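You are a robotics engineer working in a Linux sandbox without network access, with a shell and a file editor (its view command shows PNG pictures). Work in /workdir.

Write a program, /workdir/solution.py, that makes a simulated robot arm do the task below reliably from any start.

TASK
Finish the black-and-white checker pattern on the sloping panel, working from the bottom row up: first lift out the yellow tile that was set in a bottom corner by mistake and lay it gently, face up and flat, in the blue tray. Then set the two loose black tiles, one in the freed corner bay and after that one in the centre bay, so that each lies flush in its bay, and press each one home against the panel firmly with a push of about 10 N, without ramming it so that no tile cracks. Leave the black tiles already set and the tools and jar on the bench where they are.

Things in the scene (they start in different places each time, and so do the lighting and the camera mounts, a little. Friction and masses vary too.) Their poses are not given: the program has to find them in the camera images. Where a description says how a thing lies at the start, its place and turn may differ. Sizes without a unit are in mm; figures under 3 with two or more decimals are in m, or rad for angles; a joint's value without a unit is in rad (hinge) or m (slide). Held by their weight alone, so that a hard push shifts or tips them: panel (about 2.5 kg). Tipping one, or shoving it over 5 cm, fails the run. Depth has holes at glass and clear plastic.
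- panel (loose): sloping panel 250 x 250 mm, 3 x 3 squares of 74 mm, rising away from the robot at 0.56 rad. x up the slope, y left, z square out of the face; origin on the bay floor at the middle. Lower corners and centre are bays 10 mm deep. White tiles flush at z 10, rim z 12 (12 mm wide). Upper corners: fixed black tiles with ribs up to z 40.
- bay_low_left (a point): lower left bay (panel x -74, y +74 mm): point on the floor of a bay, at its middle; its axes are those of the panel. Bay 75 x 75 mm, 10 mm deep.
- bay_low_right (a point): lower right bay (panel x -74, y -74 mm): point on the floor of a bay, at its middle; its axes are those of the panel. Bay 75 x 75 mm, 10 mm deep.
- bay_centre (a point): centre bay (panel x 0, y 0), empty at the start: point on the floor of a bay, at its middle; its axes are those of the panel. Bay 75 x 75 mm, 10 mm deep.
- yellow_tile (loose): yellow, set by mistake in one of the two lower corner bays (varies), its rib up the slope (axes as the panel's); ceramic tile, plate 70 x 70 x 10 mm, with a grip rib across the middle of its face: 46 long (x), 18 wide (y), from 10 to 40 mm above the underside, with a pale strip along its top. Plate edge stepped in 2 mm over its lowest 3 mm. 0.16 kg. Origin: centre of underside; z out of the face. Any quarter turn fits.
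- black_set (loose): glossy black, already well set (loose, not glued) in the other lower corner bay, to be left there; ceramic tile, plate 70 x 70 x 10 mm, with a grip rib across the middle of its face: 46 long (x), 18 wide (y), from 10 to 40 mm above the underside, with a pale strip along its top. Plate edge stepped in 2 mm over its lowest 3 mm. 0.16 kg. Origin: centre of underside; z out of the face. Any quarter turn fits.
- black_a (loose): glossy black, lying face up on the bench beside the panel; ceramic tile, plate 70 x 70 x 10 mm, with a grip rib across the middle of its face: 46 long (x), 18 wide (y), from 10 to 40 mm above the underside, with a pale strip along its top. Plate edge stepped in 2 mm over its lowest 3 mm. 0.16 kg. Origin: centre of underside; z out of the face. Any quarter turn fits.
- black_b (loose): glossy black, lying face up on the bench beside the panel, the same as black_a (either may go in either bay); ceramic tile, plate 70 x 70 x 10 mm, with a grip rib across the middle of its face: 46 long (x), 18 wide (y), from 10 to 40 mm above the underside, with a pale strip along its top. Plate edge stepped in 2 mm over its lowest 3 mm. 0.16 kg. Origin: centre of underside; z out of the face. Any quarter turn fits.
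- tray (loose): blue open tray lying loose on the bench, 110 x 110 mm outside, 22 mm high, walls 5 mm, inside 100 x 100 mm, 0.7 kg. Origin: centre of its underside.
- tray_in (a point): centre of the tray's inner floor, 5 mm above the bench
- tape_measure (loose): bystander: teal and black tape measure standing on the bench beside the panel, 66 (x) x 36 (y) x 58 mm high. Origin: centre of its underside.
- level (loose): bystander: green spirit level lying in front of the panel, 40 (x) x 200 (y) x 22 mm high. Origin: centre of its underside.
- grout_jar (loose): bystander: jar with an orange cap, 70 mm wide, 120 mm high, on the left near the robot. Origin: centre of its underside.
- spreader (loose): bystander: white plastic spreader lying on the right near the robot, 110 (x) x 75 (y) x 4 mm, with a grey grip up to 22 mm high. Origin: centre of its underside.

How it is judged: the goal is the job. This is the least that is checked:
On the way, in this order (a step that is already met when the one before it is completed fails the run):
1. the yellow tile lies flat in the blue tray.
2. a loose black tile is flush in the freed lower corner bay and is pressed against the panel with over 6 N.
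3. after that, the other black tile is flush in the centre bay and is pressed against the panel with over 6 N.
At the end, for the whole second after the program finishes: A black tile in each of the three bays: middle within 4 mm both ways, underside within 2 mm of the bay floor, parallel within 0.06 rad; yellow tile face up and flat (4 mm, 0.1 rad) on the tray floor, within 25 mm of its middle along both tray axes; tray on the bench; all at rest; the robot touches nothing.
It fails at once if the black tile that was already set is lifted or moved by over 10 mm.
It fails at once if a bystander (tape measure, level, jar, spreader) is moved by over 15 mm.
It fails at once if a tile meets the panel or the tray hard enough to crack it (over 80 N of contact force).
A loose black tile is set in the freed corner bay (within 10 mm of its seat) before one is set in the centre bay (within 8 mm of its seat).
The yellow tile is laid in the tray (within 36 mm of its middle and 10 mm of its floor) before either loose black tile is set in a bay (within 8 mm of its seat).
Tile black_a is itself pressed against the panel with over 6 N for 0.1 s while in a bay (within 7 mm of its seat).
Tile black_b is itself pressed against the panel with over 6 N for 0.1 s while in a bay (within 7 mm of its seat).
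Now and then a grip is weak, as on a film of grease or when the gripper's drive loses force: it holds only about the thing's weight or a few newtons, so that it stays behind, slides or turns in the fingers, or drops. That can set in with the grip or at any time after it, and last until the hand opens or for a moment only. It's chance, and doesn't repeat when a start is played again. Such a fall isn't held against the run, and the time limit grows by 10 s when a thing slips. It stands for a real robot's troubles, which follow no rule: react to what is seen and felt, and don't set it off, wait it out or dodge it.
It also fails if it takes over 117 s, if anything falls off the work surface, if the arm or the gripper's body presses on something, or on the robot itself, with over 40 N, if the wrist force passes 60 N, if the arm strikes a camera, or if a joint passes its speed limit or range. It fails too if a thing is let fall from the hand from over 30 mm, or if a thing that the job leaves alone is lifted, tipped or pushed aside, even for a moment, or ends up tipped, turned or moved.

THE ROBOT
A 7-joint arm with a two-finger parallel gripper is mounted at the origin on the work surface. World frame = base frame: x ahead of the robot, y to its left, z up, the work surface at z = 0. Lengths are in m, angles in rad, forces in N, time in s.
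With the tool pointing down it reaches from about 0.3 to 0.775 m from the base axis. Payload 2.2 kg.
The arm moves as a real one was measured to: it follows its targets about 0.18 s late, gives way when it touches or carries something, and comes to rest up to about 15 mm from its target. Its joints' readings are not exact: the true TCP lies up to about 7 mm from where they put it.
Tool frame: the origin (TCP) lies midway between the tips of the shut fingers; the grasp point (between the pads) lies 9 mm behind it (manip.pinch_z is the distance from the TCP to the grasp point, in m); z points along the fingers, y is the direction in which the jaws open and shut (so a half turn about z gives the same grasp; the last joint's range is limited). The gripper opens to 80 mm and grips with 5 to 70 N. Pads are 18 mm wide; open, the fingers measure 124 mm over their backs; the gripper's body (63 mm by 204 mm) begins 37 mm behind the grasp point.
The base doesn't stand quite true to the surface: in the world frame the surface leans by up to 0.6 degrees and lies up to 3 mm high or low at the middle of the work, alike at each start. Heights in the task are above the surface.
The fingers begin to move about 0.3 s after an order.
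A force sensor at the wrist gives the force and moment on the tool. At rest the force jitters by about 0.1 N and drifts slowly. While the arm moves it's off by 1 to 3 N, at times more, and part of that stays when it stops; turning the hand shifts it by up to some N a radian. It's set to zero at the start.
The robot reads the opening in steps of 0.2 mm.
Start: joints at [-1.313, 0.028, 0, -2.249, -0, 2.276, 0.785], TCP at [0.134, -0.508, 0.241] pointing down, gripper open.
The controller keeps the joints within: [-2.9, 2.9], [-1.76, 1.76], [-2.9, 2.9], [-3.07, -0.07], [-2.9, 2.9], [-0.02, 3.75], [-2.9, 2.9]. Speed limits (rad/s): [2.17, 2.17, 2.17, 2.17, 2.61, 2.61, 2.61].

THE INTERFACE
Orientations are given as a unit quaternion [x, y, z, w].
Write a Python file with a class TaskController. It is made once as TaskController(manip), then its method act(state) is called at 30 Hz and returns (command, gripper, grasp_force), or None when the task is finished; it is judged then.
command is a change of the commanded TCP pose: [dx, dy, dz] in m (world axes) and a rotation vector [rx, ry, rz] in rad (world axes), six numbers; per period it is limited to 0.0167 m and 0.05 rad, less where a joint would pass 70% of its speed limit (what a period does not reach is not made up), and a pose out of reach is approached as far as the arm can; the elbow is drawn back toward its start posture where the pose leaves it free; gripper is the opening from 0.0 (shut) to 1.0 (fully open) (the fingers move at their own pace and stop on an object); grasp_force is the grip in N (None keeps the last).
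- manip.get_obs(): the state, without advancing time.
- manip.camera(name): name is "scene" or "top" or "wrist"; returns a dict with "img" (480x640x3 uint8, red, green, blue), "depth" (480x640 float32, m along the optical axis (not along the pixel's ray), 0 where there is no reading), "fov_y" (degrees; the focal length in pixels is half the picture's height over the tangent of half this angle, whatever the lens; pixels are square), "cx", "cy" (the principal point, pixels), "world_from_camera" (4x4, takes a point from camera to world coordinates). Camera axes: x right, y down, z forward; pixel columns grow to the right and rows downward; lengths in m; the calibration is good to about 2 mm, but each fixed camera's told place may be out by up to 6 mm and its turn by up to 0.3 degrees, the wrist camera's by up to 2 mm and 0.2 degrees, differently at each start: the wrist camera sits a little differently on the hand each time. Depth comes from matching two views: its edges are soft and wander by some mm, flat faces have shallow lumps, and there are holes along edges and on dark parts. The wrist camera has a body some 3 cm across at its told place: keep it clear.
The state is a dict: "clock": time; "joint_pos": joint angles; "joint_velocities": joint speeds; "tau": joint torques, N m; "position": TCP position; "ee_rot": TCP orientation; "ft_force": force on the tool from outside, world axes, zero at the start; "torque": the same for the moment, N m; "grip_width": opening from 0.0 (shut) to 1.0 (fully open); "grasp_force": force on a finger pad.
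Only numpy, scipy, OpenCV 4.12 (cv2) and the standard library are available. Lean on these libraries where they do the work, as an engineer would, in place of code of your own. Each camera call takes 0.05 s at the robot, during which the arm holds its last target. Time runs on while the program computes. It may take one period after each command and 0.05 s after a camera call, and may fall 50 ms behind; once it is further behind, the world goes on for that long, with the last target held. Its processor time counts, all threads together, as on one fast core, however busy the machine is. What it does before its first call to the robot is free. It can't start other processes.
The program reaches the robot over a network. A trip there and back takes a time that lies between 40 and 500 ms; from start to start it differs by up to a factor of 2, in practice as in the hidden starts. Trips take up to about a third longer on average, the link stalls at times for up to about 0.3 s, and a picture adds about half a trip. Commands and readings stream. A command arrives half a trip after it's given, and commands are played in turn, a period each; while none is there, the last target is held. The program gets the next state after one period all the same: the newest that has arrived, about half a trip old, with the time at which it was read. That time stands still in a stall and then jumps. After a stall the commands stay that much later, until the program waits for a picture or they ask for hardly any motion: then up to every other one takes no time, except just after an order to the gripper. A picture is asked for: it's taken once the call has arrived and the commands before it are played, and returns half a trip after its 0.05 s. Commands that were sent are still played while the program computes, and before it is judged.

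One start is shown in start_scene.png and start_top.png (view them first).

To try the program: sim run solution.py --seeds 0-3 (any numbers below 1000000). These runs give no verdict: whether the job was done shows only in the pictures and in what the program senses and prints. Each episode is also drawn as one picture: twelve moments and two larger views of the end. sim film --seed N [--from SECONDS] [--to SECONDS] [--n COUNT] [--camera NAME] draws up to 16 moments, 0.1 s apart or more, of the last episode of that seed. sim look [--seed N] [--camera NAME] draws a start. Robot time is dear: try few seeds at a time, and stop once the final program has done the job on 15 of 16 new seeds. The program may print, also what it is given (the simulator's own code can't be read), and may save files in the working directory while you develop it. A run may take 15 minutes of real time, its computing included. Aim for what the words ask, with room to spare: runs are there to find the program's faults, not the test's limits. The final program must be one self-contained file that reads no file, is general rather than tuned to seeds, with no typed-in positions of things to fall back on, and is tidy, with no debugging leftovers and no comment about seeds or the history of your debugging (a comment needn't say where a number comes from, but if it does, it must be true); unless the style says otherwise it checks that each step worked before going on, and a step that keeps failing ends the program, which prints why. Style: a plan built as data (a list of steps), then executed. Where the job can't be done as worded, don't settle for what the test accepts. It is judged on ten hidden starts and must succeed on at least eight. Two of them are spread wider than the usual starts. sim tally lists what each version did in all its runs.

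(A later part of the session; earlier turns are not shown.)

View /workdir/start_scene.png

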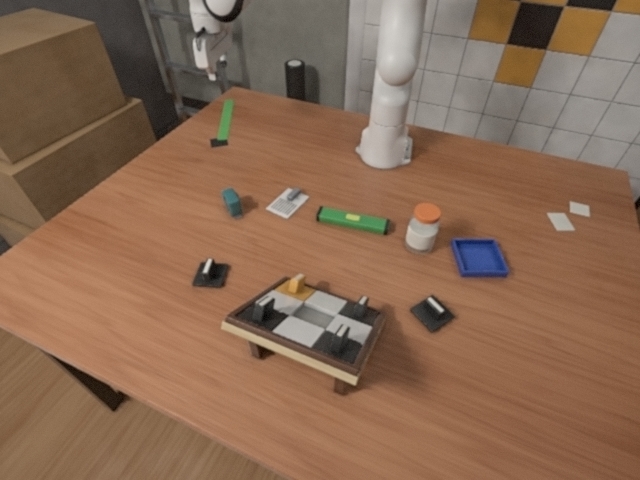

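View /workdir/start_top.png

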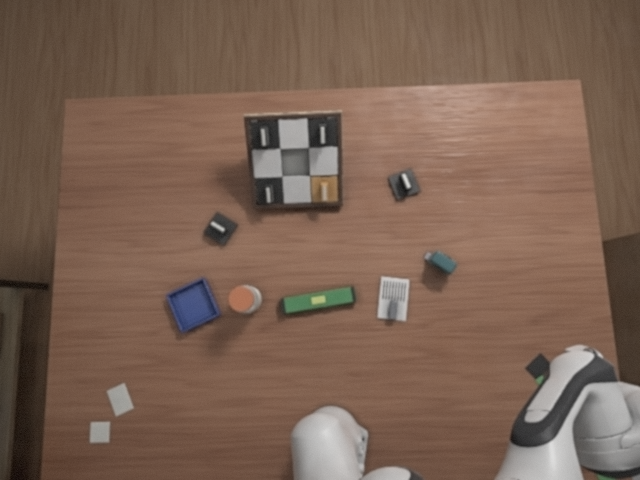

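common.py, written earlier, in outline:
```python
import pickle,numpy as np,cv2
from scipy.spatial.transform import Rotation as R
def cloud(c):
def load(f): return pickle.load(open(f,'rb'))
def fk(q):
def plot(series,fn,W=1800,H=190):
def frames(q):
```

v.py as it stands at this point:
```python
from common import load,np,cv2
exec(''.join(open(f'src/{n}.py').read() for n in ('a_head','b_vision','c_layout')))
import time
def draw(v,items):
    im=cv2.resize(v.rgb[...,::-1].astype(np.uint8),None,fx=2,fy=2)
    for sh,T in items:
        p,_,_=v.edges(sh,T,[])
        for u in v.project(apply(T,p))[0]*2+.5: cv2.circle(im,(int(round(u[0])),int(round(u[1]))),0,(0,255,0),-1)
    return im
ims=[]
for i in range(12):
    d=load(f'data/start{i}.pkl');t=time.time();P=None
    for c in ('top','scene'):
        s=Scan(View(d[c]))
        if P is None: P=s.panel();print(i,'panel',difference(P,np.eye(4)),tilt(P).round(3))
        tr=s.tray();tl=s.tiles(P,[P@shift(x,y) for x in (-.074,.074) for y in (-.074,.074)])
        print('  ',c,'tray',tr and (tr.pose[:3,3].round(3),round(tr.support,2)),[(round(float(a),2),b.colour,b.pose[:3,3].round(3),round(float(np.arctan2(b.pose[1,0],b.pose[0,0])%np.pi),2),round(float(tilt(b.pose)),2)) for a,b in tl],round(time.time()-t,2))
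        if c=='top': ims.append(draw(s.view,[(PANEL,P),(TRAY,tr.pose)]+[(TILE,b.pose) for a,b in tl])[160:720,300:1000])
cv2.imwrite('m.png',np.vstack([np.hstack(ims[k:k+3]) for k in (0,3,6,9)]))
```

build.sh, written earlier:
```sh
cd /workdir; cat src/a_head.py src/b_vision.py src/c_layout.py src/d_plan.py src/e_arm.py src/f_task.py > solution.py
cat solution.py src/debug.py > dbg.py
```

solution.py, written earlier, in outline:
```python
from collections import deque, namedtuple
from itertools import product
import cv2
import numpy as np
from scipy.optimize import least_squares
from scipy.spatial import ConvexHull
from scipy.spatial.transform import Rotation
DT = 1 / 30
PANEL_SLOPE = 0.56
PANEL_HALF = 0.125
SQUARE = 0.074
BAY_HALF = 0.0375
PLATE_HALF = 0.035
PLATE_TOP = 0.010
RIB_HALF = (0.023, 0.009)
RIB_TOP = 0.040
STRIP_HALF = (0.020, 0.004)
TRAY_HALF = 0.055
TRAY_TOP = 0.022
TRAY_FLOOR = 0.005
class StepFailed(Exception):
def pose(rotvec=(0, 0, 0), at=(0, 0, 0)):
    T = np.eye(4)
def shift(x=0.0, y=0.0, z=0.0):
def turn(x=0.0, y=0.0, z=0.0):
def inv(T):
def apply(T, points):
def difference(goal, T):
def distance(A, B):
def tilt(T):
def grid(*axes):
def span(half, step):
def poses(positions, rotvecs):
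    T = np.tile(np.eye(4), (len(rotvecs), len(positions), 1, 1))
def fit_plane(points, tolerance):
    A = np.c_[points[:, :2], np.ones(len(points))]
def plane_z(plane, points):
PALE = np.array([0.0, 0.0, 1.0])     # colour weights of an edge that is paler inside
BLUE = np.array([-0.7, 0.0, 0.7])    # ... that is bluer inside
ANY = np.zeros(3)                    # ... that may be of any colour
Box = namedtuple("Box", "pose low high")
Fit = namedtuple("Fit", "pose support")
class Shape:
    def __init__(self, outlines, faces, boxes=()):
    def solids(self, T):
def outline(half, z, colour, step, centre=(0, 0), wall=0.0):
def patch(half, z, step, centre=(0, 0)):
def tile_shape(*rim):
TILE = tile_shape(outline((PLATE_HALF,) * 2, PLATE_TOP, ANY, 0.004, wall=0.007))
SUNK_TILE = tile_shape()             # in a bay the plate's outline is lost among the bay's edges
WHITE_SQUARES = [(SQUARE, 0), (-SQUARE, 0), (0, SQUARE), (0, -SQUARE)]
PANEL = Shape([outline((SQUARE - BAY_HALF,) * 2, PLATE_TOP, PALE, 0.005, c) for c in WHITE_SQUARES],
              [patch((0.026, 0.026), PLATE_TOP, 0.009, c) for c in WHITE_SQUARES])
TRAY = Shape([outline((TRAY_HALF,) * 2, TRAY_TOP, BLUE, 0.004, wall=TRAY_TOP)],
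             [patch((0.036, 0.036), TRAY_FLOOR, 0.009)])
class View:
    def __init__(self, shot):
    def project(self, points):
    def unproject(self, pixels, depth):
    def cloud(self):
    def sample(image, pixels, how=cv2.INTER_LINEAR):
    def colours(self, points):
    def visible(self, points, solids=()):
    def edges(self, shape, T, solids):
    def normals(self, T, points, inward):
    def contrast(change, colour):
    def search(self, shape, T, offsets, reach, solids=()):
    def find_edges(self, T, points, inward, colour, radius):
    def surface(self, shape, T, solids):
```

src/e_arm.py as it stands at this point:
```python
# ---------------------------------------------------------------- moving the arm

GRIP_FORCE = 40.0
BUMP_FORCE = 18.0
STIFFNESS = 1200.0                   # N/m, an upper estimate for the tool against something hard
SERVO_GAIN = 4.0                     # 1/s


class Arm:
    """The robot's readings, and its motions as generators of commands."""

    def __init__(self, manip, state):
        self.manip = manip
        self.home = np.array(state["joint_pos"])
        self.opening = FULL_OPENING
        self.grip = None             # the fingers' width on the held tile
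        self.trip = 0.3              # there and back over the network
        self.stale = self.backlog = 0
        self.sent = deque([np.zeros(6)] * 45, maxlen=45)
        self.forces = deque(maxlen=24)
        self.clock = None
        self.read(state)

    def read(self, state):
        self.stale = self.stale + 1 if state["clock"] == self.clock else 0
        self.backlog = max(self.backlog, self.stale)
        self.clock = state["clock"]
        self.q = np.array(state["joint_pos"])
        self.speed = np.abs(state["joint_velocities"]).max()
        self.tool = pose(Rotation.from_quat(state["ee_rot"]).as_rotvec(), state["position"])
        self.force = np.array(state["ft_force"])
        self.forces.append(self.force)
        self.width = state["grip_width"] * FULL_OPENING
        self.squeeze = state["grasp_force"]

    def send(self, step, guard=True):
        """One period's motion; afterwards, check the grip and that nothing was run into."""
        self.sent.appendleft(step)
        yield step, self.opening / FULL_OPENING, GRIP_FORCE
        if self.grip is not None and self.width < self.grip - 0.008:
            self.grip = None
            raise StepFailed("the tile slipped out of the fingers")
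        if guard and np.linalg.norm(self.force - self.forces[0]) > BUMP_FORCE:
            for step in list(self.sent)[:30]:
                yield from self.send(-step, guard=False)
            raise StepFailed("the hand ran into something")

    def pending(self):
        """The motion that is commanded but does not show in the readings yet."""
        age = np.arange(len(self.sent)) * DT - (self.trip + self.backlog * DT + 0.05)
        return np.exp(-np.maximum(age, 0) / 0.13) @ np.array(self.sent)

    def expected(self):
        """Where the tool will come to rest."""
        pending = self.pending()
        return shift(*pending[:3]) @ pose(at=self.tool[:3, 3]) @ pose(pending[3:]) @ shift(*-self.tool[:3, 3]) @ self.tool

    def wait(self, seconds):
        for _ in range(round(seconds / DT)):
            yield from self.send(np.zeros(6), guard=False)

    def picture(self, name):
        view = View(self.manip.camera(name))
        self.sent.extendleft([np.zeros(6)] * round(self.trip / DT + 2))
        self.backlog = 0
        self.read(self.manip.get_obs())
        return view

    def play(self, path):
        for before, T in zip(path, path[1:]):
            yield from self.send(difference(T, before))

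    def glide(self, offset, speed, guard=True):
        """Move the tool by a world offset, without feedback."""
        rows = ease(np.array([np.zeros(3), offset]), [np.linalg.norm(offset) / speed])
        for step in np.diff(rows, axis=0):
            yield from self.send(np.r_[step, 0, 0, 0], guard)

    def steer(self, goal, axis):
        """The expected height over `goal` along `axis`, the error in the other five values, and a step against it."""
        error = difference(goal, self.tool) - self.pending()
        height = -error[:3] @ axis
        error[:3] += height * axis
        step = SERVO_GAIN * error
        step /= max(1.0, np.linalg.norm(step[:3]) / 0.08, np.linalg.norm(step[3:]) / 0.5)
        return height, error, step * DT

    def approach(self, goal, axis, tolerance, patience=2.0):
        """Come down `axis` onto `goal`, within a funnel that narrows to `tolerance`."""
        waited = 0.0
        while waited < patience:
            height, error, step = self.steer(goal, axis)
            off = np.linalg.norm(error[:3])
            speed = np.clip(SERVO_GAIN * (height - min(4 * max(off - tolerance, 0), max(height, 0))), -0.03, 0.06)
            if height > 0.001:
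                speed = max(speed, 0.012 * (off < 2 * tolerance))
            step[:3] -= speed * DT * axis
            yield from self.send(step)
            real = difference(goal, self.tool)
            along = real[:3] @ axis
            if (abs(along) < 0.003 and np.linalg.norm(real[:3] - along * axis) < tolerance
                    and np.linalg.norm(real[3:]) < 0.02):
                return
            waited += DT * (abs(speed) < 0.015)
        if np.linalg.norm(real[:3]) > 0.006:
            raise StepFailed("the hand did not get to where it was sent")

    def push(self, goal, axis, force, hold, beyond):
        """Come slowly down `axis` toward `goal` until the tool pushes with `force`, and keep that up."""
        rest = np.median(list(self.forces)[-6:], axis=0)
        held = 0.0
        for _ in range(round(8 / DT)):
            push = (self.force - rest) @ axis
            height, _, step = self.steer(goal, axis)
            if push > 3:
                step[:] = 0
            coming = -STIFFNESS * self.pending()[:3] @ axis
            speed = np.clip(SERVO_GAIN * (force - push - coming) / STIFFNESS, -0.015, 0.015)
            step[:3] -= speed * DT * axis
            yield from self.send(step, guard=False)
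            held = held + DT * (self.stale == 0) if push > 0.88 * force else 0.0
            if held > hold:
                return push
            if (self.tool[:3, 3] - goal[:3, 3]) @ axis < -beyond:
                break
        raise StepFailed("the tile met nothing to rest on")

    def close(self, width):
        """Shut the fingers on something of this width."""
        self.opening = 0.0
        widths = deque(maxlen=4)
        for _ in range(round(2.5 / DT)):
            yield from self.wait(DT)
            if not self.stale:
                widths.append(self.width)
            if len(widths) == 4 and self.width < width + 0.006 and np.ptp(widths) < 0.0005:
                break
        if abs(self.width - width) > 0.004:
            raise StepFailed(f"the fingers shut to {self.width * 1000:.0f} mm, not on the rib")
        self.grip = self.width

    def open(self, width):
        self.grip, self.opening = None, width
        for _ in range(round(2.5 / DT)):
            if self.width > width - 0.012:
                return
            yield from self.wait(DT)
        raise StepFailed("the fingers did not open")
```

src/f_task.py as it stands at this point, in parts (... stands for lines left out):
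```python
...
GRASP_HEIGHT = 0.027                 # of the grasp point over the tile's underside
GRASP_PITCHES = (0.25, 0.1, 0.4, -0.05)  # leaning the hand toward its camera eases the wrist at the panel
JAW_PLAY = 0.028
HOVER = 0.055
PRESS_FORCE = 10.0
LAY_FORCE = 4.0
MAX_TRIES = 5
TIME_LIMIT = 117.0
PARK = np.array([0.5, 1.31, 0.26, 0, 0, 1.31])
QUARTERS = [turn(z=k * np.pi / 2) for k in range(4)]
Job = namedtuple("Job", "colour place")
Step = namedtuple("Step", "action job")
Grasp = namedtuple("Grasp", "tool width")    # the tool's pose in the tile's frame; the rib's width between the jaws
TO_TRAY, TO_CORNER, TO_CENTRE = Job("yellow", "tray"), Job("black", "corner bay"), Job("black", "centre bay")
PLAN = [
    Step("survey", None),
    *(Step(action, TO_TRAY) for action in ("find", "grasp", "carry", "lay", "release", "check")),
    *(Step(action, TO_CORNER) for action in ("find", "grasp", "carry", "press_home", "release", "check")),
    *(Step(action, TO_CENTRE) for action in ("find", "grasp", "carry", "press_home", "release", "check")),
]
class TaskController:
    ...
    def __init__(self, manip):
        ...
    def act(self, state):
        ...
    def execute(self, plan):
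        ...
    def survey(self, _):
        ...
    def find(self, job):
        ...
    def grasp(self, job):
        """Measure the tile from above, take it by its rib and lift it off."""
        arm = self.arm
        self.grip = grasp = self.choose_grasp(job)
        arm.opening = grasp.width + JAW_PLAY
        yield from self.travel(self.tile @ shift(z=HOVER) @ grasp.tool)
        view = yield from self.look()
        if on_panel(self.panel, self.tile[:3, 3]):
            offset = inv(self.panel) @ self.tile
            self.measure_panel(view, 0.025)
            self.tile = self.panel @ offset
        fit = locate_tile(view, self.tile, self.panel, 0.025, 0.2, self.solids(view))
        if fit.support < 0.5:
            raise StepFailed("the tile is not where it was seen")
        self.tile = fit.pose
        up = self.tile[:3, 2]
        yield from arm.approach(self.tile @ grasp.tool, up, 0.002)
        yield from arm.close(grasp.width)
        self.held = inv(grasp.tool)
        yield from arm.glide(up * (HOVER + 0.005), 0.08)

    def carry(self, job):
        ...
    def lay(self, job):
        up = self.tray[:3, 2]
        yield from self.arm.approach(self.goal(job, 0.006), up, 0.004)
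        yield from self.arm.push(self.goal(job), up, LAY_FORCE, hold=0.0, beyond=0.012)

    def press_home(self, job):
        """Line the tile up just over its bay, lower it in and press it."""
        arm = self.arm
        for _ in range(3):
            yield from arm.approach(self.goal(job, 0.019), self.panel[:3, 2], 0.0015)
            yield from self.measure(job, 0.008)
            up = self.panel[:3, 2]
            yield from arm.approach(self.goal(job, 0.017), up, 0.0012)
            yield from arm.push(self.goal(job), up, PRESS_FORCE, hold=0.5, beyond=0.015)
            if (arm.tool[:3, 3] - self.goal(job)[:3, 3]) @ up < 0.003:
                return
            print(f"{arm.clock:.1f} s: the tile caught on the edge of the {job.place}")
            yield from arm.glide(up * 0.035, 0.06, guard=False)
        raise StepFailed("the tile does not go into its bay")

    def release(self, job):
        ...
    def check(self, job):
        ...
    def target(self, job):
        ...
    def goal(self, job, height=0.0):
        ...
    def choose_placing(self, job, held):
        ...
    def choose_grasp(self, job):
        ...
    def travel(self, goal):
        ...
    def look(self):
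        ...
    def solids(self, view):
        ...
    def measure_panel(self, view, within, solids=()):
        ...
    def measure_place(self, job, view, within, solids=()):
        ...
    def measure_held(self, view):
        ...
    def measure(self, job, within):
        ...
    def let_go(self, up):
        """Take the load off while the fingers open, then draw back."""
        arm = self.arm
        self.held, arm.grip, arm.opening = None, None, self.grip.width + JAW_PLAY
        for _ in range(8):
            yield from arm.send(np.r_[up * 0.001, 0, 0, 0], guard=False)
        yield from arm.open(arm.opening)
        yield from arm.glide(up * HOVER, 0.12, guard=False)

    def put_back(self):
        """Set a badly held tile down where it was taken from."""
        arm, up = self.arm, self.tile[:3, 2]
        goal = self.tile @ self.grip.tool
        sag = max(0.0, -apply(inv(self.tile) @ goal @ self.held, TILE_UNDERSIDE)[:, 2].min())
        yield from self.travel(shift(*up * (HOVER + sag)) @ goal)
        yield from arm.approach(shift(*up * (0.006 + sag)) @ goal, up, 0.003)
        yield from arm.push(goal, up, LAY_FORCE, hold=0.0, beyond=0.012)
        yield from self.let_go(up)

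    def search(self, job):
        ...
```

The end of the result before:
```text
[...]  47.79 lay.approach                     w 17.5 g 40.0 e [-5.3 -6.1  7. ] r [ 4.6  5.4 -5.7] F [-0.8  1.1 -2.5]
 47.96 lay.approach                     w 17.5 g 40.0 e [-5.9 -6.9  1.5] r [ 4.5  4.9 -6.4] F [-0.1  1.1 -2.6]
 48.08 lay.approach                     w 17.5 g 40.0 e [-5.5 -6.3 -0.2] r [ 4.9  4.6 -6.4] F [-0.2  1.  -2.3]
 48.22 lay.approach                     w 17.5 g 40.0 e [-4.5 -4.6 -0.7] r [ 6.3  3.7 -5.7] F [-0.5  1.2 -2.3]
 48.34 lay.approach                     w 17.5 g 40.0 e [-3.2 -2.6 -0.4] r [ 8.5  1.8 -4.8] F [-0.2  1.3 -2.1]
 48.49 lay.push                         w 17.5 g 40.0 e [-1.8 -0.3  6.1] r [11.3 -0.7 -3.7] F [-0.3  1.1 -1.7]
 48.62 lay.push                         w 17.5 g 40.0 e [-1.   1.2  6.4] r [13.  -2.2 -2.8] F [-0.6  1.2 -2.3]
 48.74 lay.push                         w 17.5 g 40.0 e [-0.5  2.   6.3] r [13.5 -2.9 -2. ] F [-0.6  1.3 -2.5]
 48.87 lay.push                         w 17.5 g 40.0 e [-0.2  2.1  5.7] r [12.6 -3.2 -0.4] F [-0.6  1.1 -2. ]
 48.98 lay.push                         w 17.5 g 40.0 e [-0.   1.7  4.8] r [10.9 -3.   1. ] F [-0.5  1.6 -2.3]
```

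```bash
cd /workdir; cat > mysim.py <<'E'
from common import *
import solution as S
class Plant:
    def __init__(s,q,Kx=290,Kr=9,Kq=(38,35,35,24,35,22,11),Kxd=25,Krd=1.5,Kqd=(5,8,5,8,3,2.5,1),f=(.55,1.4,.88,1.28,1.0,.48,.53),fs=1.,bias=(-.25,-.1,-.1,-.1,.2,0,0)):
        s.q=q.copy();s.qc=q.copy();s.v=np.zeros(7);s.P=S.kinematics(q)[1]
        s.Kx=np.diag([Kx]*3+[Kr]*3);s.Kq=np.diag(Kq);s.Dx=np.diag([Kxd]*3+[Krd]*3);s.Dq=np.diag(Kqd);s.f=np.array(f)*fs;s.bias=np.array(bias)
        s.load=0;s.fr=np.zeros(7);s.wall=None;s.F=np.zeros(3)
    def tick(s,c):
        if c is not None:
            s.P=s.P.copy();s.P[:3,3]+=c[:3];s.P[:3,:3]=cv2.Rodrigues(np.array(c[3:],float))[0]@s.P[:3,:3]
        q0=s.qc;s.qc=S.joint_step(S.joint_step(s.qc,s.P,Q0,.5/30)[0],s.P,Q0,0)[0]
        F,T,J=S.kinematics(s.q);M=np.eye(7)*.12
        for i in range(7):
            cc=F[i,:3,:3]@COM[i]+F[i,:3,3];Ji=np.zeros((3,7));Ji[:,:i+1]=np.cross(F[:i+1,:3,2],cc-F[:i+1,:3,3]).T;M+=MASS[i]*Ji.T@Ji
        K=J.T@s.Kx@J+s.Kq;D=J.T@s.Dx@J+s.Dq;n=3;h=1/30/n;qs=s.q.copy()
        for k in range(n):
            qc=q0+(s.qc-q0)*(k+1)/n;tau=K@(qc-s.q);rhs=M@s.v+h*(tau-s.bias-J[2]*s.load);A=M+h*D+h*h*K;pen=-1
            if s.wall is not None:
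                o,nn=s.wall;jn=nn@J[:3];pen=(o-T[:3,3])@nn-jn@(s.q-qs)
                if pen>0: rhs=rhs+h*jn*pen*4e4;A=A+(h*h*4e4+h*100)*np.outer(jn,jn)
            Ai=np.linalg.inv(A);v=Ai@(rhs-h*s.fr)
            for it in range(12):
                for j in range(7):
                    new=min(max(s.fr[j]+v[j]/(Ai[j,j]*h),-s.f[j]),s.f[j]);v-=Ai[:,j]*h*(new-s.fr[j]);s.fr[j]=new
            s.v=v;s.q=s.q+h*v
            s.F=np.array([0,0,-s.load])+(nn*max(0,pen-h*jn@v)*4e4 if pen>0 else 0)
        s.tau=tau-D@s.v
    def state(s,t):
        T=S.kinematics(s.q)[1]
        return dict(clock=t,joint_pos=s.q.copy(),joint_velocities=s.v.copy(),position=T[:3,3],ee_rot=R.from_matrix(T[:3,:3]).as_quat(),ft_force=s.F+np.random.randn(3)*.2,grip_width=.5,grasp_force=0,tau=s.tau+grav(s.q) if hasattr(s,'tau') else grav(s.q))
def replay(L,delay,tmax=1e9,**kw):
    T=L['ticks'];p=Plant(Q0,**kw);out=[];tt=[];due=[];last=0
    for st,r,name,g,a,held in T:
        if r is None or st['clock']>tmax: break
        last=max(last+1/30,min(st['clock']+L['trip']+delay,1e9)) if st['clock']+L['trip']+delay>last+.1 or np.abs(r[0]).max()>1e-5 else max(last,st['clock']+L['trip']+delay);due.append((last,r[0],held is not None))
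    t=0;k=0
    while k<len(due):
        t+=1/30;c=np.zeros(6)
        while k<len(due) and due[k][0]<=t: c=c+due[k][1];p.load=1.6*due[k][2];k+=1
        p.tick(c);tt.append(t);out.append(S.kinematics(p.q)[1][:3,3])
    return np.array(tt),np.array(out)
if __name__=='__main__':
    L=load('data/r_49a79d.pkl');T=L['ticks']
    cl=np.array([t[0]['clock'] for t in T]);P=np.array([t[0]['position'] for t in T]);m=(cl>19)&(cl<51)
    t,o=replay(L,.05,51);k=t>19
    plot([('xyz'[j],[(cl[m],P[m,j]*1e3),(t[k],o[k,j]*1e3)]) for j in range(3)],'m.png',H=330)
E
time OMP_NUM_THREADS=1 python mysim.py
```

View /workdir/m.png

```text

real	0m5.309s
user	0m4.657s
sys	0m0.180s
```

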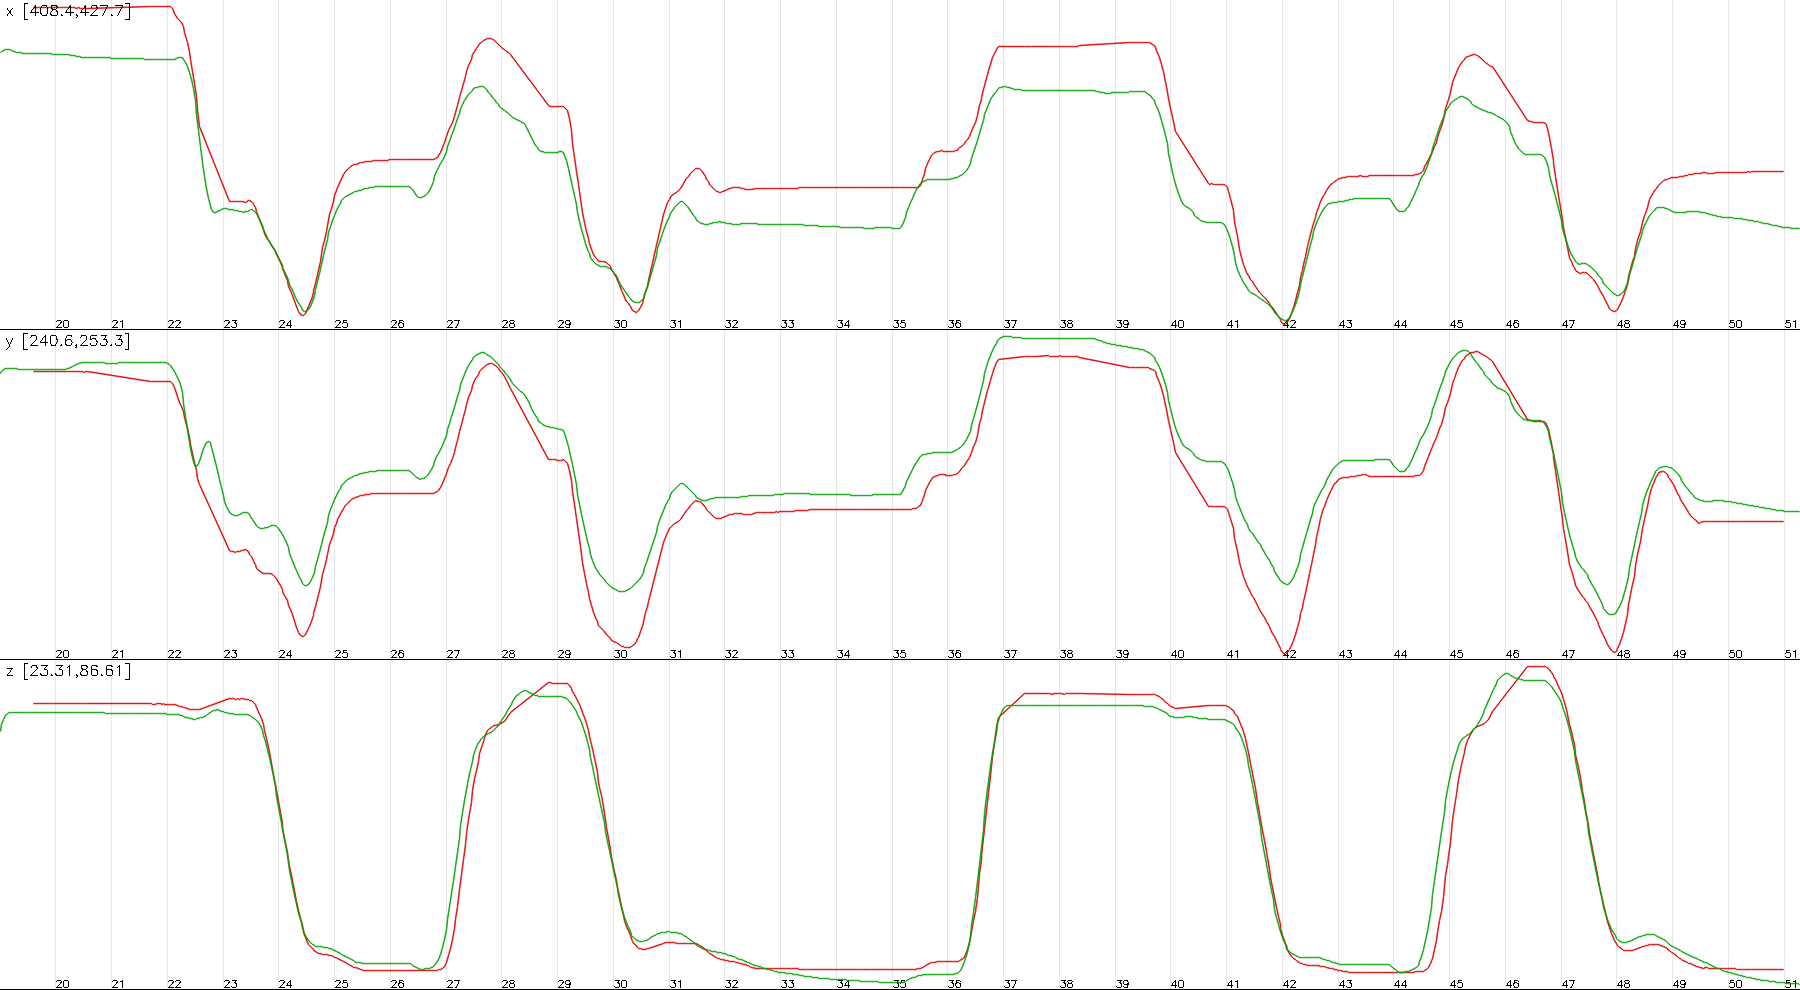

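```bash
cd /workdir; cat > fitsim.py <<'E'
from mysim import *
from scipy.optimize import least_squares
from multiprocessing import Pool
L=load('data/r_49a79d.pkl');T=L['ticks']
cl=np.array([t[0]['clock'] for t in T]);P=np.array([t[0]['position'] for t in T])
V=np.array([np.abs(t[0]['joint_velocities']).max() for t in T])
m=(cl>5)&(cl<66)&(V<.15)&np.array([not any(k in t[2] for k in('push','let_go','glide')) for t in T])
def res(x):
    t,o=replay(L,.09,67,Kx=290*x[0],Kr=9*x[1],Kq=np.array((38,35,35,24,35,22,11))*x[2],Kxd=25*x[3],Kqd=np.array((5,8,5,8,3,2.5,1))*x[4],bias=(-.25,x[5]-1,-.1,x[6]-1,.2,x[7]-1,0))
    return np.concatenate([np.interp(cl[m],t,o[:,j])-P[m,j] for j in range(3)])*1e3
if __name__=='__main__':
  x=np.ones(8)
  with Pool(4) as p:
    for it in range(4):
        r=p.map(res,[x]+[x+.05*e for e in np.eye(8)]);J=np.array([(a-r[0])/.05 for a in r[1:]]).T
        print(x,r[0].std(),flush=True);w=1/(1+r[0]**2);x=x-np.linalg.solve(J.T@(J*w[:,None])+300*np.eye(8),J.T@(r[0]*w))
  print(x,res(x).std())
E
time OMP_NUM_THREADS=1 python fitsim.py
```

```text
[1. 1. 1. 1. 1. 1. 1. 1.] 1.8484788419232159
[1.1017 1.1819 1.0461 1.0744 0.8828 0.9632 0.9549 0.9949] 1.58857868377288
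[1.1482 1.2342 1.0552 1.1346 0.8201 0.9519 0.9265 1.0121] 1.54684802784271
[1.169  1.2595 1.0626 1.1995 0.7645 0.949  0.9115 1.0297] 1.5378666285509996
[1.1792 1.2803 1.0689 1.2667 0.7151 0.9494 0.9039 1.0421] 1.5392168687515546

real	0m57.175s
user	2m53.934s
sys	0m0.268s
```

```bash
cd /workdir; cat > v.py <<'E'
from fitsim import *
for d in (.05,.09,.12):
  for kw in (dict(Kx=400,Kr=15,Kq=(40,30,50,25,35,25,10),Kxd=37,Krd=2,Kqd=(4,6,5,5,3,2,1)),dict(Kx=345,Kr=11.5,Kq=(40,37,37,25,37,23,11),Kxd=32,Krd=1.5,Kqd=(4,6,4,6,2,2,1))):
    t,o=replay(L,d,67,**kw);print(d,kw['Kx'],(np.concatenate([np.interp(cl[m],t,o[:,j])-P[m,j] for j in range(3)])*1e3).std())
E
OMP_NUM_THREADS=1 python v.py
cat > src/e_arm.py <<'E'
# ---------------------------------------------------------------- moving the arm

GRIP_FORCE = 40.0
BUMP_FORCE = 18.0
SERVO_GAIN = 4.0                     # 1/s
PUSH_STIFFNESS = 700.0               # N/m of commanded travel, against something hard

# The arm's response, fitted to logged motions: springs to the target, and dry friction in the joints.
TOOL_SPRINGS = np.diag([350.0] * 3 + [12.0] * 3)
JOINT_SPRINGS = np.diag([40.0, 35.0, 40.0, 25.0, 35.0, 24.0, 10.0])
JOINT_FRICTION = np.array([0.55, 1.4, 0.88, 1.28, 1.0, 0.48, 0.53])
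FRICTION_SHARE = 0.85                # how much of the friction is made up for
REVERSAL = 0.002                     # rad of a joint's wanted motion over which that is brought in
DEAD_TIME, SETTLING = 0.09, 0.11


class Arm:
    """The robot's readings, and its motions as generators of commands."""

    def __init__(self, manip, state):
        self.manip = manip
        self.home = np.array(state["joint_pos"])
        self.opening = FULL_OPENING
        self.grip = None             # the fingers' width on the held tile
        self.trip = 0.3              # there and back over the network
        self.stale = 0               # periods since a new reading came
        self.backlog = 0             # periods by which a stall may have put the commands back
        self.heading = np.zeros(7)   # the way each joint was last sent, from -1 to 1
        self.lead = np.zeros(6)      # how far the target is kept ahead to overcome friction
        self.sent = deque([np.zeros(6)] * 45, maxlen=45)
        self.forces = deque(maxlen=24)
        self.clock = None
        self.read(state)

    def read(self, state):
        self.stale = self.stale + 1 if state["clock"] == self.clock else 0
        self.backlog = max(self.backlog, self.stale)
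        self.clock = state["clock"]
        self.q = np.array(state["joint_pos"])
        self.tool = pose(Rotation.from_quat(state["ee_rot"]).as_rotvec(), state["position"])
        self.force = np.array(state["ft_force"])
        self.forces.append(self.force)
        self.width = state["grip_width"] * FULL_OPENING
        self.squeeze = state["grasp_force"]

    def against_friction(self, step):
        """What must be added to a step so that no joint sticks when it is to turn the other way."""
        jacobian = kinematics(self.q)[2]
        wanted = jacobian.T @ np.linalg.solve(jacobian @ jacobian.T + 1e-4 * np.eye(6), step)
        self.heading = np.clip(self.heading + np.clip(wanted / REVERSAL, -0.4, 0.4), -1, 1)
        springs = jacobian.T @ TOOL_SPRINGS @ jacobian + JOINT_SPRINGS
        before = self.lead
        self.lead = jacobian @ np.linalg.solve(springs, FRICTION_SHARE * JOINT_FRICTION * self.heading)
        return self.lead - before

    def send(self, step, touching=False, guard=True):
        """One period's motion; afterwards, check the grip and that nothing was run into."""
        self.sent.appendleft(step)
        if step.any() and not touching:
            step = step + self.against_friction(step)
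        yield step, self.opening / FULL_OPENING, GRIP_FORCE
        if self.grip is not None and self.width < self.grip - 0.008:
            self.grip = None
            raise StepFailed("the tile slipped out of the fingers")
        if guard and np.linalg.norm(self.force - self.forces[0]) > BUMP_FORCE:
            for step in list(self.sent)[:30]:
                yield from self.send(-step, guard=False)
            raise StepFailed("the hand ran into something")

    def pending(self):
        """The motion that is commanded but does not show in the readings yet."""
        age = np.arange(len(self.sent)) * DT - (self.trip + self.backlog * DT + DEAD_TIME)
        return np.exp(-np.maximum(age, 0) / SETTLING) @ np.array(self.sent)

    def expected(self):
        """Where the tool will come to rest."""
        pending = self.pending()
        T = pose(pending[3:]) @ self.tool
        T[:3, 3] = self.tool[:3, 3] + pending[:3]
        return T

    def wait(self, seconds):
        for _ in range(round(seconds / DT)):
            yield from self.send(np.zeros(6), guard=False)

    def picture(self, name):
        view = View(self.manip.camera(name))
        self.sent.extendleft([np.zeros(6)] * (round(1.5 * self.trip / DT) + self.backlog + 3))
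        self.backlog = 0
        self.read(self.manip.get_obs())
        return view

    def play(self, path):
        for before, T in zip(path, path[1:]):
            yield from self.send(difference(T, before))

    def glide(self, offset, speed, guard=True):
        """Move the tool by a world offset, without feedback."""
        rows = ease(np.array([np.zeros(3), offset]), [np.linalg.norm(offset) / speed])
        for step in np.diff(rows, axis=0):
            yield from self.send(np.r_[step, 0, 0, 0], guard=guard)

    def steer(self, goal, axis):
        """The expected height over `goal` along `axis`, the expected distance from that line, and a step onto it."""
        error = difference(goal, self.tool) - self.pending()
        height = -error[:3] @ axis
        error[:3] += height * axis
        step = SERVO_GAIN * error
        step /= max(1.0, np.linalg.norm(step[:3]) / 0.08, np.linalg.norm(step[3:]) / 0.5)
        return height, np.linalg.norm(error[:3]), step * DT

    def approach(self, goal, axis, tolerance, patience=2.0):
        """Come down `axis` onto `goal`, within a funnel that narrows to `tolerance`."""
        waited = 0.0
        while waited < patience:
            height, off, step = self.steer(goal, axis)
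            speed = np.clip(0.008 + 2.0 * (height - 3 * max(off - tolerance, 0)), 0, 0.06) * (height > 0)
            if height < -0.004:
                speed = -0.02
            step[:3] -= speed * DT * axis
            yield from self.send(step)
            error = difference(goal, self.tool)
            along = error[:3] @ axis
            if (height < 0.0005 and abs(along) < 0.005 and np.linalg.norm(error[3:]) < 0.02
                    and max(off, np.linalg.norm(error[:3] - along * axis)) < tolerance):
                return
            waited += DT * (speed < 0.008)
        if np.linalg.norm(error[:3]) > 0.006:
            raise StepFailed("the hand did not get to where it was sent")

    def push(self, goal, axis, force, hold, beyond):
        """Come slowly down `axis` toward `goal` until the tool pushes with `force`, and keep that up."""
        rest = np.median(list(self.forces)[-6:], axis=0)
        held = 0.0
        for _ in range(round(8 / DT)):
            push = (self.force - rest) @ axis
            touching = push > 2.5
            step = np.zeros(6) if touching else self.steer(goal, axis)[2]
            coming = -PUSH_STIFFNESS * self.pending()[:3] @ axis
            speed = np.clip(SERVO_GAIN * (force - push - coming) / PUSH_STIFFNESS, -0.015, 0.015)
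            step[:3] -= (speed if touching else max(speed, 0.01)) * DT * axis
            yield from self.send(step, touching, guard=False)
            held = held + DT * (self.stale == 0) if push > 0.9 * force else 0.0
            if held > hold:
                return push
            if (self.tool[:3, 3] - goal[:3, 3]) @ axis < -beyond:
                break
        raise StepFailed("the tile met nothing to rest on")

    def unload(self, axis, force):
        """Take back the travel that a push of `force` has wound into the arm."""
        for _ in range(10):
            yield from self.send(np.r_[axis * force / PUSH_STIFFNESS / 10, 0, 0, 0], touching=True, guard=False)

    def close(self, width):
        """Shut the fingers on something of this width."""
        self.opening = 0.0
        widths = deque(maxlen=4)
        for _ in range(round(2.5 / DT)):
            yield from self.wait(DT)
            if not self.stale:
                widths.append(self.width)
            if len(widths) == 4 and self.width < width + 0.006 and np.ptp(widths) < 0.0005:
                break
        if abs(self.width - width) > 0.004:
            raise StepFailed(f"the fingers shut to {self.width * 1000:.0f} mm, not on the rib")
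        self.grip = self.width

    def open(self, width):
        self.grip, self.opening = None, width
        for _ in range(round(2.5 / DT)):
            if self.width > width - 0.012:
                return
            yield from self.wait(DT)
        raise StepFailed("the fingers did not open")


E
python - <<'E'
s=open('/workdir/src/f_task.py').read()
s=s.replace('''        yield from self.arm.push(self.goal(job), up, LAY_FORCE, hold=0.0, beyond=0.012)
''','''        self.load = yield from self.arm.push(self.goal(job), up, LAY_FORCE, hold=0.0, beyond=0.012)
''')
s=s.replace("            yield from arm.push(self.goal(job), up, PRESS_FORCE","            self.load = yield from arm.push(self.goal(job), up, PRESS_FORCE")
s=s.replace('''            yield from arm.glide(up * 0.035, 0.06, guard=False)
''','''            yield from arm.unload(up, self.load)
            yield from arm.glide(up * 0.025, 0.06, guard=False)
''')
s=s.replace('''        for _ in range(8):
            yield from arm.send(np.r_[up * 0.001, 0, 0, 0], guard=False)
''','''        yield from arm.unload(up, self.load)
''')
s=s.replace("        yield from arm.push(goal, up, LAY_FORCE","        self.load = yield from arm.push(goal, up, LAY_FORCE")
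s=s.replace("up * (HOVER + 0.005), 0.08","up * HOVER, 0.08")
open('/workdir/src/f_task.py','w').write(s)
E
sh build.sh
cat > loop.py <<'E'
import sys,copy
from mysim import *
import solution as S
from solution import shift,turn,inv,difference
from multiprocessing import Pool
class M:
    pinch_z=.0088
    def __init__(s,d): s.d=d
    def camera(s,n): return s.d[n]
    def get_obs(s): return s.d['st']
def episode(a):
    seed,over=a
    for k,v in over.items(): setattr(S,k,v)
    rng=np.random.default_rng(seed);d=load(f'data/start{seed%12}.pkl');u=lambda a,n=None:rng.uniform(1-a,1+a,n)
    p=Plant(Q0,Kx=350*u(.15),Kr=12*u(.25),Kq=np.array((40,35,40,25,35,24,10))*u(.15,7),Kxd=34,Krd=1.8,Kqd=(4,6,4.5,5.5,2.5,2,1),f=np.array((.55,1.4,.88,1.28,1.0,.48,.53))*u(.2,7))
    trip=rng.uniform(.15,.36);W=dict(t=0,q=[],hist=[p.state(0)],stall=0,last=None);out=dict(grasp=[],entry=[],peak=[],lay=[],lift=[])
    def adv(c):
        W['t']+=1/30
        if c is not None: W['q'].append((W['t']+trip/2+.06,c))
        if W['stall']<=0 and rng.random()<.004: W['stall']=rng.integers(2,9)
        cc=None
        if W['stall']<=0 and W['q'] and W['q'][0][0]<=W['t']:
            cc=W['q'].pop(0)[1]
            if W['q'] and W['q'][0][0]<=W['t'] and np.abs(cc).max()<1e-5: cc=W['q'].pop(0)[1]
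        W['stall']-=1;p.tick(cc);W['hist'].append(p.state(W['t']))
        if W['stall']<0 or W['last'] is None: W['last']=W['hist'][max(0,len(W['hist'])-1-round(trip*15))]
        return W['last']
    c=S.TaskController(M(d));c.arm=S.Arm(c.manip,d['st']);list(c.survey(None));c.arm.trip=trip*u(.1);c.arm.read(p.state(0))
    jit=lambda T,a:T@shift(*rng.normal(0,a,3))@turn(*rng.normal(0,a*3,3))
    def picture(n):
        while W['q']: adv(None)
        for i in range(round((trip+.25)*30)): st=adv(None)
        c.arm.sent.extendleft([np.zeros(6)]*(round(1.5*c.arm.trip*30)+c.arm.backlog+3));c.arm.backlog=0;c.arm.read(st)
    c.arm.picture=picture
    S.locate_tile=lambda v,T,*a:S.Fit(jit(T,.003),1)
    c.solids=lambda v:[];c.measure_panel=lambda *a:None
    def measure(job,within):
        yield from c.look()
        if job.place=='tray': c.tray=jit(c.tray,.003)
        else: c.panel=jit(c.panel,.0015 if within>.01 else .0003)
        g=c.goal(job);p.wall=(g[:3,3],c.target(job)[:3,2]);W['goal']=g;W['e']=0;W['pk']=0
    c.measure=measure
    def check(job):
        out['lay' if job.place=='tray' else 'entry'].append(W['e']*1e3)
        if job.place!='tray': out['peak'].append(W['pk'])
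        yield from c.look();c.tile=None
    c.check=check
    def close(w):
        yield from c.arm.wait(1.);out['grasp'].append((inv(c.tile)@np.r_[p.state(0)['position'],1]-(c.grip.tool[:,3]))[:3]*1e3);p.load=1.6;W['lift']=(p.state(0)['position'],c.tile[:3,2])
    c.arm.close=close
    def opn(w):
        yield from c.arm.wait(.3);p.load=0;p.wall=None;W['goal']=None;yield from c.arm.wait(.2)
    c.arm.open=opn
    def search(job): yield from c.arm.wait(.1)
    c.search=search
    g=c.execute(S.PLAN[1:]);S.print=lambda *a:None if 'Fin' in a[0] else print(seed,*a)
    for r in g:
        c.arm.read(adv(r[0]));x=W['hist'][-1]['position']
        if W.get('goal') is not None:
            n=p.wall[1];e=x-W['goal'][:3,3];h=e@n
            if .004<h<.0125: W['e']=max(W['e'],np.linalg.norm(e-h*n))
            W['pk']=max(W['pk'],p.F@n+1.4)
        if W.get('lift') and (x-W['lift'][0])@W['lift'][1]>.01: out['lift'].append(np.linalg.norm(np.cross(x-W['lift'][0],W['lift'][1]))*1e3);W['lift']=None
    out['t']=[W['t']];return out
if __name__=='__main__':
  for over in eval(sys.argv[1]):
    with Pool(4,maxtasksperchild=1) as P: o=P.map(episode,[(i,over) for i in range(24)],1)
    g=np.array(sum((x['grasp'] for x in o),[]));s=f'{over}: grasp lat {np.percentile(np.linalg.norm(g[:,:2],axis=1),[50,90,100]).round(1)} z {np.percentile(g[:,2],[0,50,100]).round(1)}'
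    for k in('entry','lay','lift','peak','t'): s+=f' {k} {np.percentile(sum((x[k] for x in o),[]),[50,90,100]).round(1)}'
    print(s,flush=True)
E
time OMP_NUM_THREADS=1 python loop.py "[dict(FRICTION_SHARE=0),dict(),dict(REVERSAL=.006),dict(FRICTION_SHARE=.65)]"
```

```text
0.05 400 1.7978143236077457
0.05 345 1.7390141269720185
0.09 400 1.5611560554391803
0.09 345 1.4948098358624045
0.12 400 1.488388793163696
0.12 345 1.4145296762556112
{'FRICTION_SHARE': 0}: grasp lat [0.7 1.5 2.6] z [-7.6  0.2  1.5] entry [0.4 1.7 5.7] lay [0.9 1.8 2.4] lift [4.3 5.5 7. ] peak [10.1 12.4 15.7] t [56.4 58.9 61.3]
{}: grasp lat [1.1 2.5 3.8] z [-8.9  0.2  2.8] entry [0.8 1.6 3. ] lay [3.2 4.4 5. ] lift [1.6 2.6 5.9] peak [10.2 13.2 14.6] t [54.1 57.  57.9]
{'REVERSAL': 0.006}: grasp lat [1.  2.2 2.8] z [-8.9  0.3  1.4] entry [1.1 2.2 3. ] lay [2.  3.1 4.3] lift [1.1 2.5 4.6] peak [10.1 12.4 16.5] t [54.4 57.6 57.9]
{'FRICTION_SHARE': 0.65}: grasp lat [1.  2.3 3.7] z [-7.7  0.4  1.7] entry [0.7 2.  3.3] lay [2.  3.3 3.4] lift [1.8 2.9 6. ] peak [10.1 12.3 15.9] t [54.4 57.3 59. ]

real	3m26.405s
user	12m4.607s
sys	1m9.498s
```

```bash
cd /workdir; python - <<'E'
s=open('/workdir/src/e_arm.py').read()
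s=s.replace('''    def send(self, step, touching=False, guard=True):''','''    def send(self, step, course=None, guard=True):''')
s=s.replace('''        if step.any() and not touching:
            step = step + self.against_friction(step)
''','''        course = step if course is None else course
        if course.any():
            step = step + self.against_friction(course)
''')
s=s.replace('''            step[:3] -= speed * DT * axis
            yield from self.send(step)
''','''            down = np.r_[-speed * DT * axis, 0, 0, 0]
            yield from self.send(down + step, down + TRIM * step * (TRIM2 if height < 0.03 else 1))
''')
s=s.replace('''            step[:3] -= (speed if touching else max(speed, 0.01)) * DT * axis
            yield from self.send(step, touching, guard=False)
''','''            down = np.r_[-(speed if touching else max(speed, 0.01)) * DT * axis, 0, 0, 0]
            yield from self.send(down + step, (down + TRIM * TRIM2 * step) * (not touching), guard=False)
''')
s=s.replace("touching=True, guard","np.zeros(6), guard")
s=s.replace("DEAD_TIME, SETTLING = 0.09","TRIM=0.0\nTRIM2=1.0\nDEAD_TIME, SETTLING = 0.11")
open('/workdir/src/e_arm.py','w').write(s)
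s=open('/workdir/loop.py').read()
s=s.replace("        if W.get('goal') is not None:\n","""        if 'TRACE' in over:
            gg=g;names=[];goal=None
            while gg is not None:
                names.append(gg.gi_code.co_name);l=gg.gi_frame.f_locals
                if 'axis' in l and 'goal' in l: goal,axis=l['goal'],l['axis']
                gg=gg.gi_yieldfrom
            if goal is not None and round(W['t']*30)%4==0:
                y=goal[:3,1];B=np.array([np.cross(axis,y),-y,axis]);print('%.2f'%W['t'],names[1:3],(B@(x-goal[:3,3])*1e3).round(1),c.arm.heading.round(1),(p.fr/p.f).round(1),c.arm.backlog)
        if W.get('goal') is not None:
""")
s=s.replace("    print(s,flush","    print(s,[i for i,x in enumerate(o) if np.array(x['grasp'])[:,2].min()<-4],[i for i,x in enumerate(o) if max(x['entry'])>2],flush")
open('/workdir/loop.py','w').write(s)
E
sh build.sh; OMP_NUM_THREADS=1 python loop.py "[dict(),dict(TRIM=.25),dict(TRIM=1,TRIM2=0)]"
```

```text
{}: grasp lat [0.7 1.3 2.5] z [-7.9  0.5  1.8] entry [0.6 1.5 5.5] lay [1.5 2.8 5.6] lift [1.9 3.7 7.3] peak [10.1 13.1 15.3] t [54.3 57.3 58.1] [17] [7, 10, 20, 22]
{'TRIM': 0.25}: grasp lat [0.7 1.9 2.6] z [-8.   0.5  1.6] entry [0.5 1.6 3.8] lay [2.  2.9 4.3] lift [1.6 2.9 5.8] peak [10.  12.4 14.7] t [54.7 58.4 59.2] [17, 22] [1, 10, 22]
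{'TRIM': 1, 'TRIM2': 0}: grasp lat [0.6 1.5 2.5] z [-7.9  0.5  1.3] entry [0.6 1.3 5. ] lay [1.5 2.6 5.7] lift [1.7 3.  7.2] peak [10.  12.6 15.9] t [55.3 58.  58.6] [17] [10, 20, 22]
```

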